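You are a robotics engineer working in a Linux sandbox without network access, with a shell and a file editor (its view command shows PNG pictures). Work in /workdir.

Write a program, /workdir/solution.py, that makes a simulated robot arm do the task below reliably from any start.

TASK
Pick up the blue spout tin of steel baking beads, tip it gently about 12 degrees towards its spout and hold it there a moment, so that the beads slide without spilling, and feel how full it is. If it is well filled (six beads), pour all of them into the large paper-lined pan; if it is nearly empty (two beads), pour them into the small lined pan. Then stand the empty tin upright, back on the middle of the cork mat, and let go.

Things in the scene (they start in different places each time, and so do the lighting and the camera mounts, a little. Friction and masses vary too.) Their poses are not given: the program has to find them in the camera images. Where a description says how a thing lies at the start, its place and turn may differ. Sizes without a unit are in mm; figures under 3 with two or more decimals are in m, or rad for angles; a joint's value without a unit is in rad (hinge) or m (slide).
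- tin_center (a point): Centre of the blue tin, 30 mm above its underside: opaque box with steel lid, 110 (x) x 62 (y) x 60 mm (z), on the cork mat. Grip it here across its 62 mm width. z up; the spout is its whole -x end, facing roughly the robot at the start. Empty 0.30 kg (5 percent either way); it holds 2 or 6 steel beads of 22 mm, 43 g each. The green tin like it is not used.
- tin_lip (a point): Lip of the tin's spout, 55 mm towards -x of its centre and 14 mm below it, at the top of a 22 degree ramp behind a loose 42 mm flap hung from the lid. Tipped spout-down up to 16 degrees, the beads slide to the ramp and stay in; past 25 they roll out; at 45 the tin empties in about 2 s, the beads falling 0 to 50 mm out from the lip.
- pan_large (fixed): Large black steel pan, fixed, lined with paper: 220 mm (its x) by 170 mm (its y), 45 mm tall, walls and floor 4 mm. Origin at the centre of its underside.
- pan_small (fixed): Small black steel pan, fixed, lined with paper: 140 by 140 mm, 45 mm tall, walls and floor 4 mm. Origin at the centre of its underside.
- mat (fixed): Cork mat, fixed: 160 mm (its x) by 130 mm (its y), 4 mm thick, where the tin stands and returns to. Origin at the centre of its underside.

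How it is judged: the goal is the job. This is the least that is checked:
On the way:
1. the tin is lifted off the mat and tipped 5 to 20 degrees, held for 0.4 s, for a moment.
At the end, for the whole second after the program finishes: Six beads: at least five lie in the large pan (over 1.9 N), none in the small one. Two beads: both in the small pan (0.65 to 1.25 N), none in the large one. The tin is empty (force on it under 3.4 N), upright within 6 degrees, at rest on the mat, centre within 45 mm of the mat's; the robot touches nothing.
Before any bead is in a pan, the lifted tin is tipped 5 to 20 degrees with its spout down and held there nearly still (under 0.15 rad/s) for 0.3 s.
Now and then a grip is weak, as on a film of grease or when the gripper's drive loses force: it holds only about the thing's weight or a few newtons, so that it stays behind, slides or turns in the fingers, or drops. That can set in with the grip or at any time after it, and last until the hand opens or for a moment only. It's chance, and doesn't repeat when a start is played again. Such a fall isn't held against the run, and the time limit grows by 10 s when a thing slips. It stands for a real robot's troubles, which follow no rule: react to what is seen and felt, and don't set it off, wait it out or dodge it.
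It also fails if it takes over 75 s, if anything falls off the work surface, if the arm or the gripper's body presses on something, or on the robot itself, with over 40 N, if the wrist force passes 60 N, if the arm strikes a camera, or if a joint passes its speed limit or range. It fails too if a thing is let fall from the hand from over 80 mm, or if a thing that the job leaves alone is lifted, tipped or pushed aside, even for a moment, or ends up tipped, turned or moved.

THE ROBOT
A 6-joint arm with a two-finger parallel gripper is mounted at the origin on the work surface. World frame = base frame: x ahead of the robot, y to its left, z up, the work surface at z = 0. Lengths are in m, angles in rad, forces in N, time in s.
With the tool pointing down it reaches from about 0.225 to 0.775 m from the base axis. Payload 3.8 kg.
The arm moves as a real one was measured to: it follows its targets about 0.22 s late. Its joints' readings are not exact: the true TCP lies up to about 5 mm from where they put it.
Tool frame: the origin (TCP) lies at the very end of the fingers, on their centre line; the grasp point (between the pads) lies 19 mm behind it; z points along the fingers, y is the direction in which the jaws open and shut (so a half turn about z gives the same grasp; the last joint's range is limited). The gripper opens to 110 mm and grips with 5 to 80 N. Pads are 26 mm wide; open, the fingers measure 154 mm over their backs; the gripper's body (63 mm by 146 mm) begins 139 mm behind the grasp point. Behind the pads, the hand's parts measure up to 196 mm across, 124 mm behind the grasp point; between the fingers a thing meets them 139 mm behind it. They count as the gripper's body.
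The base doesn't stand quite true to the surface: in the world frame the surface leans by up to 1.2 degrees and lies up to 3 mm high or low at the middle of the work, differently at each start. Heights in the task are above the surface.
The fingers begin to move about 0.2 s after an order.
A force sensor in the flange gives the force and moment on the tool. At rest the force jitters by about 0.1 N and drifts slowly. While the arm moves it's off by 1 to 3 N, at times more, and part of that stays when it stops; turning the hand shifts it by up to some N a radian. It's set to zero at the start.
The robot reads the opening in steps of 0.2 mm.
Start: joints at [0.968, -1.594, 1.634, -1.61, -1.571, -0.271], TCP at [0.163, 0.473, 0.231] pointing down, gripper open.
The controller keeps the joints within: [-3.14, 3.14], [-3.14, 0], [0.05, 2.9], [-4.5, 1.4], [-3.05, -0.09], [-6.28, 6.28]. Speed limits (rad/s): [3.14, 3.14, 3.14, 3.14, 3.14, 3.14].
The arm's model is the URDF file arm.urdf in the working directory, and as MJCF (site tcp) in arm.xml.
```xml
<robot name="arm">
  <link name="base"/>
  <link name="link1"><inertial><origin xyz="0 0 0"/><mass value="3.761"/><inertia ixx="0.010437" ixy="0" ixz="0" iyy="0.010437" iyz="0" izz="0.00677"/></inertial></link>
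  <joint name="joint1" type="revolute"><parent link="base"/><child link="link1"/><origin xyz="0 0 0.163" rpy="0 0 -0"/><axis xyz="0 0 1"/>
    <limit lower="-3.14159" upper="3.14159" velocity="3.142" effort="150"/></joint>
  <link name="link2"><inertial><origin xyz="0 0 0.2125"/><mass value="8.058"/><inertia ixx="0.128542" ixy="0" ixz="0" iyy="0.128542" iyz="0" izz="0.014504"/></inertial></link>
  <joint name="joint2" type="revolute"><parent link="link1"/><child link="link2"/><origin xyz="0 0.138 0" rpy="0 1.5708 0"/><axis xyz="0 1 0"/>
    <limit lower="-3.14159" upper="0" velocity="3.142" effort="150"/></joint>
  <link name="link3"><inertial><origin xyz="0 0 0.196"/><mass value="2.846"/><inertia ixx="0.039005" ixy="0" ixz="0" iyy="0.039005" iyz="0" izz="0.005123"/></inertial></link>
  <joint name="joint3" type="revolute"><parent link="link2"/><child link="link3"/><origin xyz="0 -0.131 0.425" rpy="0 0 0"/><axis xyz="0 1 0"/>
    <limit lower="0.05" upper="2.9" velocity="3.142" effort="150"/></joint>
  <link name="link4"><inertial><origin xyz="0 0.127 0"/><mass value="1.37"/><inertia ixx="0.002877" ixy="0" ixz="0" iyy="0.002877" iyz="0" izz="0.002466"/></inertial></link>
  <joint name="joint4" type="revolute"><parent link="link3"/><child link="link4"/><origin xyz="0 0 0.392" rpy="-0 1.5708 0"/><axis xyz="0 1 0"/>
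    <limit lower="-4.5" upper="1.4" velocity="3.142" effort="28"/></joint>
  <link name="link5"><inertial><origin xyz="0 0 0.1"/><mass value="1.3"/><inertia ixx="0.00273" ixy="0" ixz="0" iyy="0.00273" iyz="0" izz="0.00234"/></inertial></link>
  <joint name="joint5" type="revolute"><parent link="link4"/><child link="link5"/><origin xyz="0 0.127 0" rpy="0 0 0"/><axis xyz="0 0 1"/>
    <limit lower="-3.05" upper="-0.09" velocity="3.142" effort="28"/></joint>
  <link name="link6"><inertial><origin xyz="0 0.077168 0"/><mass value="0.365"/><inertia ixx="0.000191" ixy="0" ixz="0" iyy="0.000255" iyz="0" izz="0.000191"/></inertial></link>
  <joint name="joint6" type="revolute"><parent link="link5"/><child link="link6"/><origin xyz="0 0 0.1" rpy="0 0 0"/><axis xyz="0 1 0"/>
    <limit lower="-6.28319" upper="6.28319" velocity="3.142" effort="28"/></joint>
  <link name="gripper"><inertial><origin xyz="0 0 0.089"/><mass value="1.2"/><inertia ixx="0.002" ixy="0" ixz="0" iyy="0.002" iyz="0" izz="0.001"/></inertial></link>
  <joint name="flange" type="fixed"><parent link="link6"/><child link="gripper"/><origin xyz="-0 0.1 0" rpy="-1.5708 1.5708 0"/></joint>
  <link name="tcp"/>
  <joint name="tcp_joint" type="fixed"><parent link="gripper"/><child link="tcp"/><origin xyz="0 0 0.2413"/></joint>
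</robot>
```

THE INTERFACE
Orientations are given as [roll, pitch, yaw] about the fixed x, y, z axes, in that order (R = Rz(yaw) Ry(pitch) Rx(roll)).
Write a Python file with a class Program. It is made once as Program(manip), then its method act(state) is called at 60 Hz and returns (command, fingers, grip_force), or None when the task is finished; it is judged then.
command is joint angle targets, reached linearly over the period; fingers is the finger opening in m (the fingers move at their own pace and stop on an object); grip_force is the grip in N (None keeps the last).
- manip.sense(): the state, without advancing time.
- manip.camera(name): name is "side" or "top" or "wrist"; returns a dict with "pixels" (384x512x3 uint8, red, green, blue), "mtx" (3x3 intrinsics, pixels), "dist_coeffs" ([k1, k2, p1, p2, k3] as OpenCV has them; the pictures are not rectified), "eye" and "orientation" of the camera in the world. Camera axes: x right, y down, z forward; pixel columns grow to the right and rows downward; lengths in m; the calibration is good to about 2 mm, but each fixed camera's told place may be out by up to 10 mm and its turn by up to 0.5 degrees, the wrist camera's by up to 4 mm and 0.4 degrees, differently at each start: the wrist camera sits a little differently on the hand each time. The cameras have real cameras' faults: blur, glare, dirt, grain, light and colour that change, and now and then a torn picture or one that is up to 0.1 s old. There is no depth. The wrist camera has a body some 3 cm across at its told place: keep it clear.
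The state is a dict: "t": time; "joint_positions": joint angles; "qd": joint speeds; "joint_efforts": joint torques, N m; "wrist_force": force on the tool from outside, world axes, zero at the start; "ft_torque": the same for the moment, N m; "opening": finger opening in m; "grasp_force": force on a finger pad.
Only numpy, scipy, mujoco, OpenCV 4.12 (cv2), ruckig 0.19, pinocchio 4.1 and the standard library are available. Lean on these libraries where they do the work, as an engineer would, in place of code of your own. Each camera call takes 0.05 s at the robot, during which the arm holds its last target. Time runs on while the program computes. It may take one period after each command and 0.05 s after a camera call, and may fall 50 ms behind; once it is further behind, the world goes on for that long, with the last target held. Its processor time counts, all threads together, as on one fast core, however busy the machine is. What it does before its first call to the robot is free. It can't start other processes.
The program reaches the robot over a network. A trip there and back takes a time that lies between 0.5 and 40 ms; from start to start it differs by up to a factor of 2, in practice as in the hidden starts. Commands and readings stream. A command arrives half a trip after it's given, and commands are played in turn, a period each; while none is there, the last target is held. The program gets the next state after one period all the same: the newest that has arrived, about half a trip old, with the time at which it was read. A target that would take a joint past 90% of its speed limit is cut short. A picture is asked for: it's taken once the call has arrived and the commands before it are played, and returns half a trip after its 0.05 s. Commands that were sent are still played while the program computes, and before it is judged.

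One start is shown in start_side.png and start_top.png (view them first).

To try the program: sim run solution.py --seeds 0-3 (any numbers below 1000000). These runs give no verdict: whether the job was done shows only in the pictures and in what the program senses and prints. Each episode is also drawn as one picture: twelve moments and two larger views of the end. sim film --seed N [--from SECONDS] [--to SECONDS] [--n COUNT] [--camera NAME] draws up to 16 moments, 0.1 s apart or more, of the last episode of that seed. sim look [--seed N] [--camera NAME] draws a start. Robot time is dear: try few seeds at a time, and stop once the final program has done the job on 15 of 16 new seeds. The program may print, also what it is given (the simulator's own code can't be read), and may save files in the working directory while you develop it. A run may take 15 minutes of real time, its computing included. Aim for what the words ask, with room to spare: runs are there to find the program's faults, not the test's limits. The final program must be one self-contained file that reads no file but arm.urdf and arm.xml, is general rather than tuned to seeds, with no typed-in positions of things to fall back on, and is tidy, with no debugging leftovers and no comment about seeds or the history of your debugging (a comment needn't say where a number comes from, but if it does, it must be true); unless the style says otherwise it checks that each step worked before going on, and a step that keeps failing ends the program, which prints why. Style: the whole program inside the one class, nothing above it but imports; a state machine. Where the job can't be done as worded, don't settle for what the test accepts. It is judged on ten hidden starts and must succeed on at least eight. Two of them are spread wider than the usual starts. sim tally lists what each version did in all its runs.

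```bash
cd /workdir; ls -la; cat arm.xml; sim --help; nproc
```

View /workdir/start_side.png

View /workdir/start_top.png

```text
total 528
drwxr-xr-x  3 agent agent   4096 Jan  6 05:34 .
drwxr-xr-x 23 root  root    4096 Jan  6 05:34 ..
-rw-r--r--  1 agent agent   2853 Jan  1  1970 arm.urdf
-rw-r--r--  1 agent agent   1907 Jan  1  1970 arm.xml
drwxr-xr-x  2 agent agent   4096 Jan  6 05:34 pics
-rw-r--r--  1 agent agent 205562 Jan  1  1970 start_side.png
-rw-r--r--  1 agent agent 308547 Jan  1  1970 start_top.png
<mujoco model="arm">
  <compiler angle="radian" eulerseq="XYZ"/>
  <worldbody>
    <body name="link1" pos="0 0 0.163" euler="0 0 -0">
      <joint name="joint1" axis="0 0 1" range="-3.14159 3.14159" armature="2.93"/>
      <inertial pos="0 0 0" mass="3.761" fullinertia="0.010437 0.010437 0.00677 0 0 0"/>
      <body name="link2" pos="0 0.138 0" euler="0 1.5708 0">
        <joint name="joint2" axis="0 1 0" range="-3.14159 0" armature="2.94"/>
        <inertial pos="0 0 0.2125" mass="8.058" fullinertia="0.128542 0.128542 0.014504 0 0 0"/>
        <body name="link3" pos="0 -0.131 0.425" euler="0 0 0">
          <joint name="joint3" axis="0 1 0" range="0.05 2.9" armature="2.6"/>
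          <inertial pos="0 0 0.196" mass="2.846" fullinertia="0.039005 0.039005 0.005123 0 0 0"/>
          <body name="link4" pos="0 0 0.392" euler="-0 1.5708 0">
            <joint name="joint4" axis="0 1 0" range="-4.5 1.4" armature="0.307"/>
            <inertial pos="0 0.127 0" mass="1.37" fullinertia="0.002877 0.002877 0.002466 0 0 0"/>
            <body name="link5" pos="0 0.127 0" euler="0 0 0">
              <joint name="joint5" axis="0 0 1" range="-3.05 -0.09" armature="0.302"/>
              <inertial pos="0 0 0.1" mass="1.3" fullinertia="0.00273 0.00273 0.00234 0 0 0"/>
              <body name="link6" pos="0 0 0.1" euler="0 0 0">
                <joint name="joint6" axis="0 1 0" range="-6.28319 6.28319" armature="0.292"/>
                <inertial pos="0 0.077168 0" mass="0.365" fullinertia="0.000191 0.000255 0.000191 0 0 0"/>
                <body name="gripper" pos="-0 0.1 0" euler="-1.5708 1.5708 0">
                  <inertial pos="0 0 0.089" mass="1.2" diaginertia="0.002 0.002 0.001"/>
                  <site name="tcp" pos="0 0 0.2413"/>
                </body>
              </body>
            </body>
          </body>
        </body>
      </body>
    </body>
  </worldbody>
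</mujoco>usage: sim [-h] {run,look,film,tally} ...

positional arguments:
  {run,look,film,tally}

options:
  -h, --help            show this help message and exit
4
```

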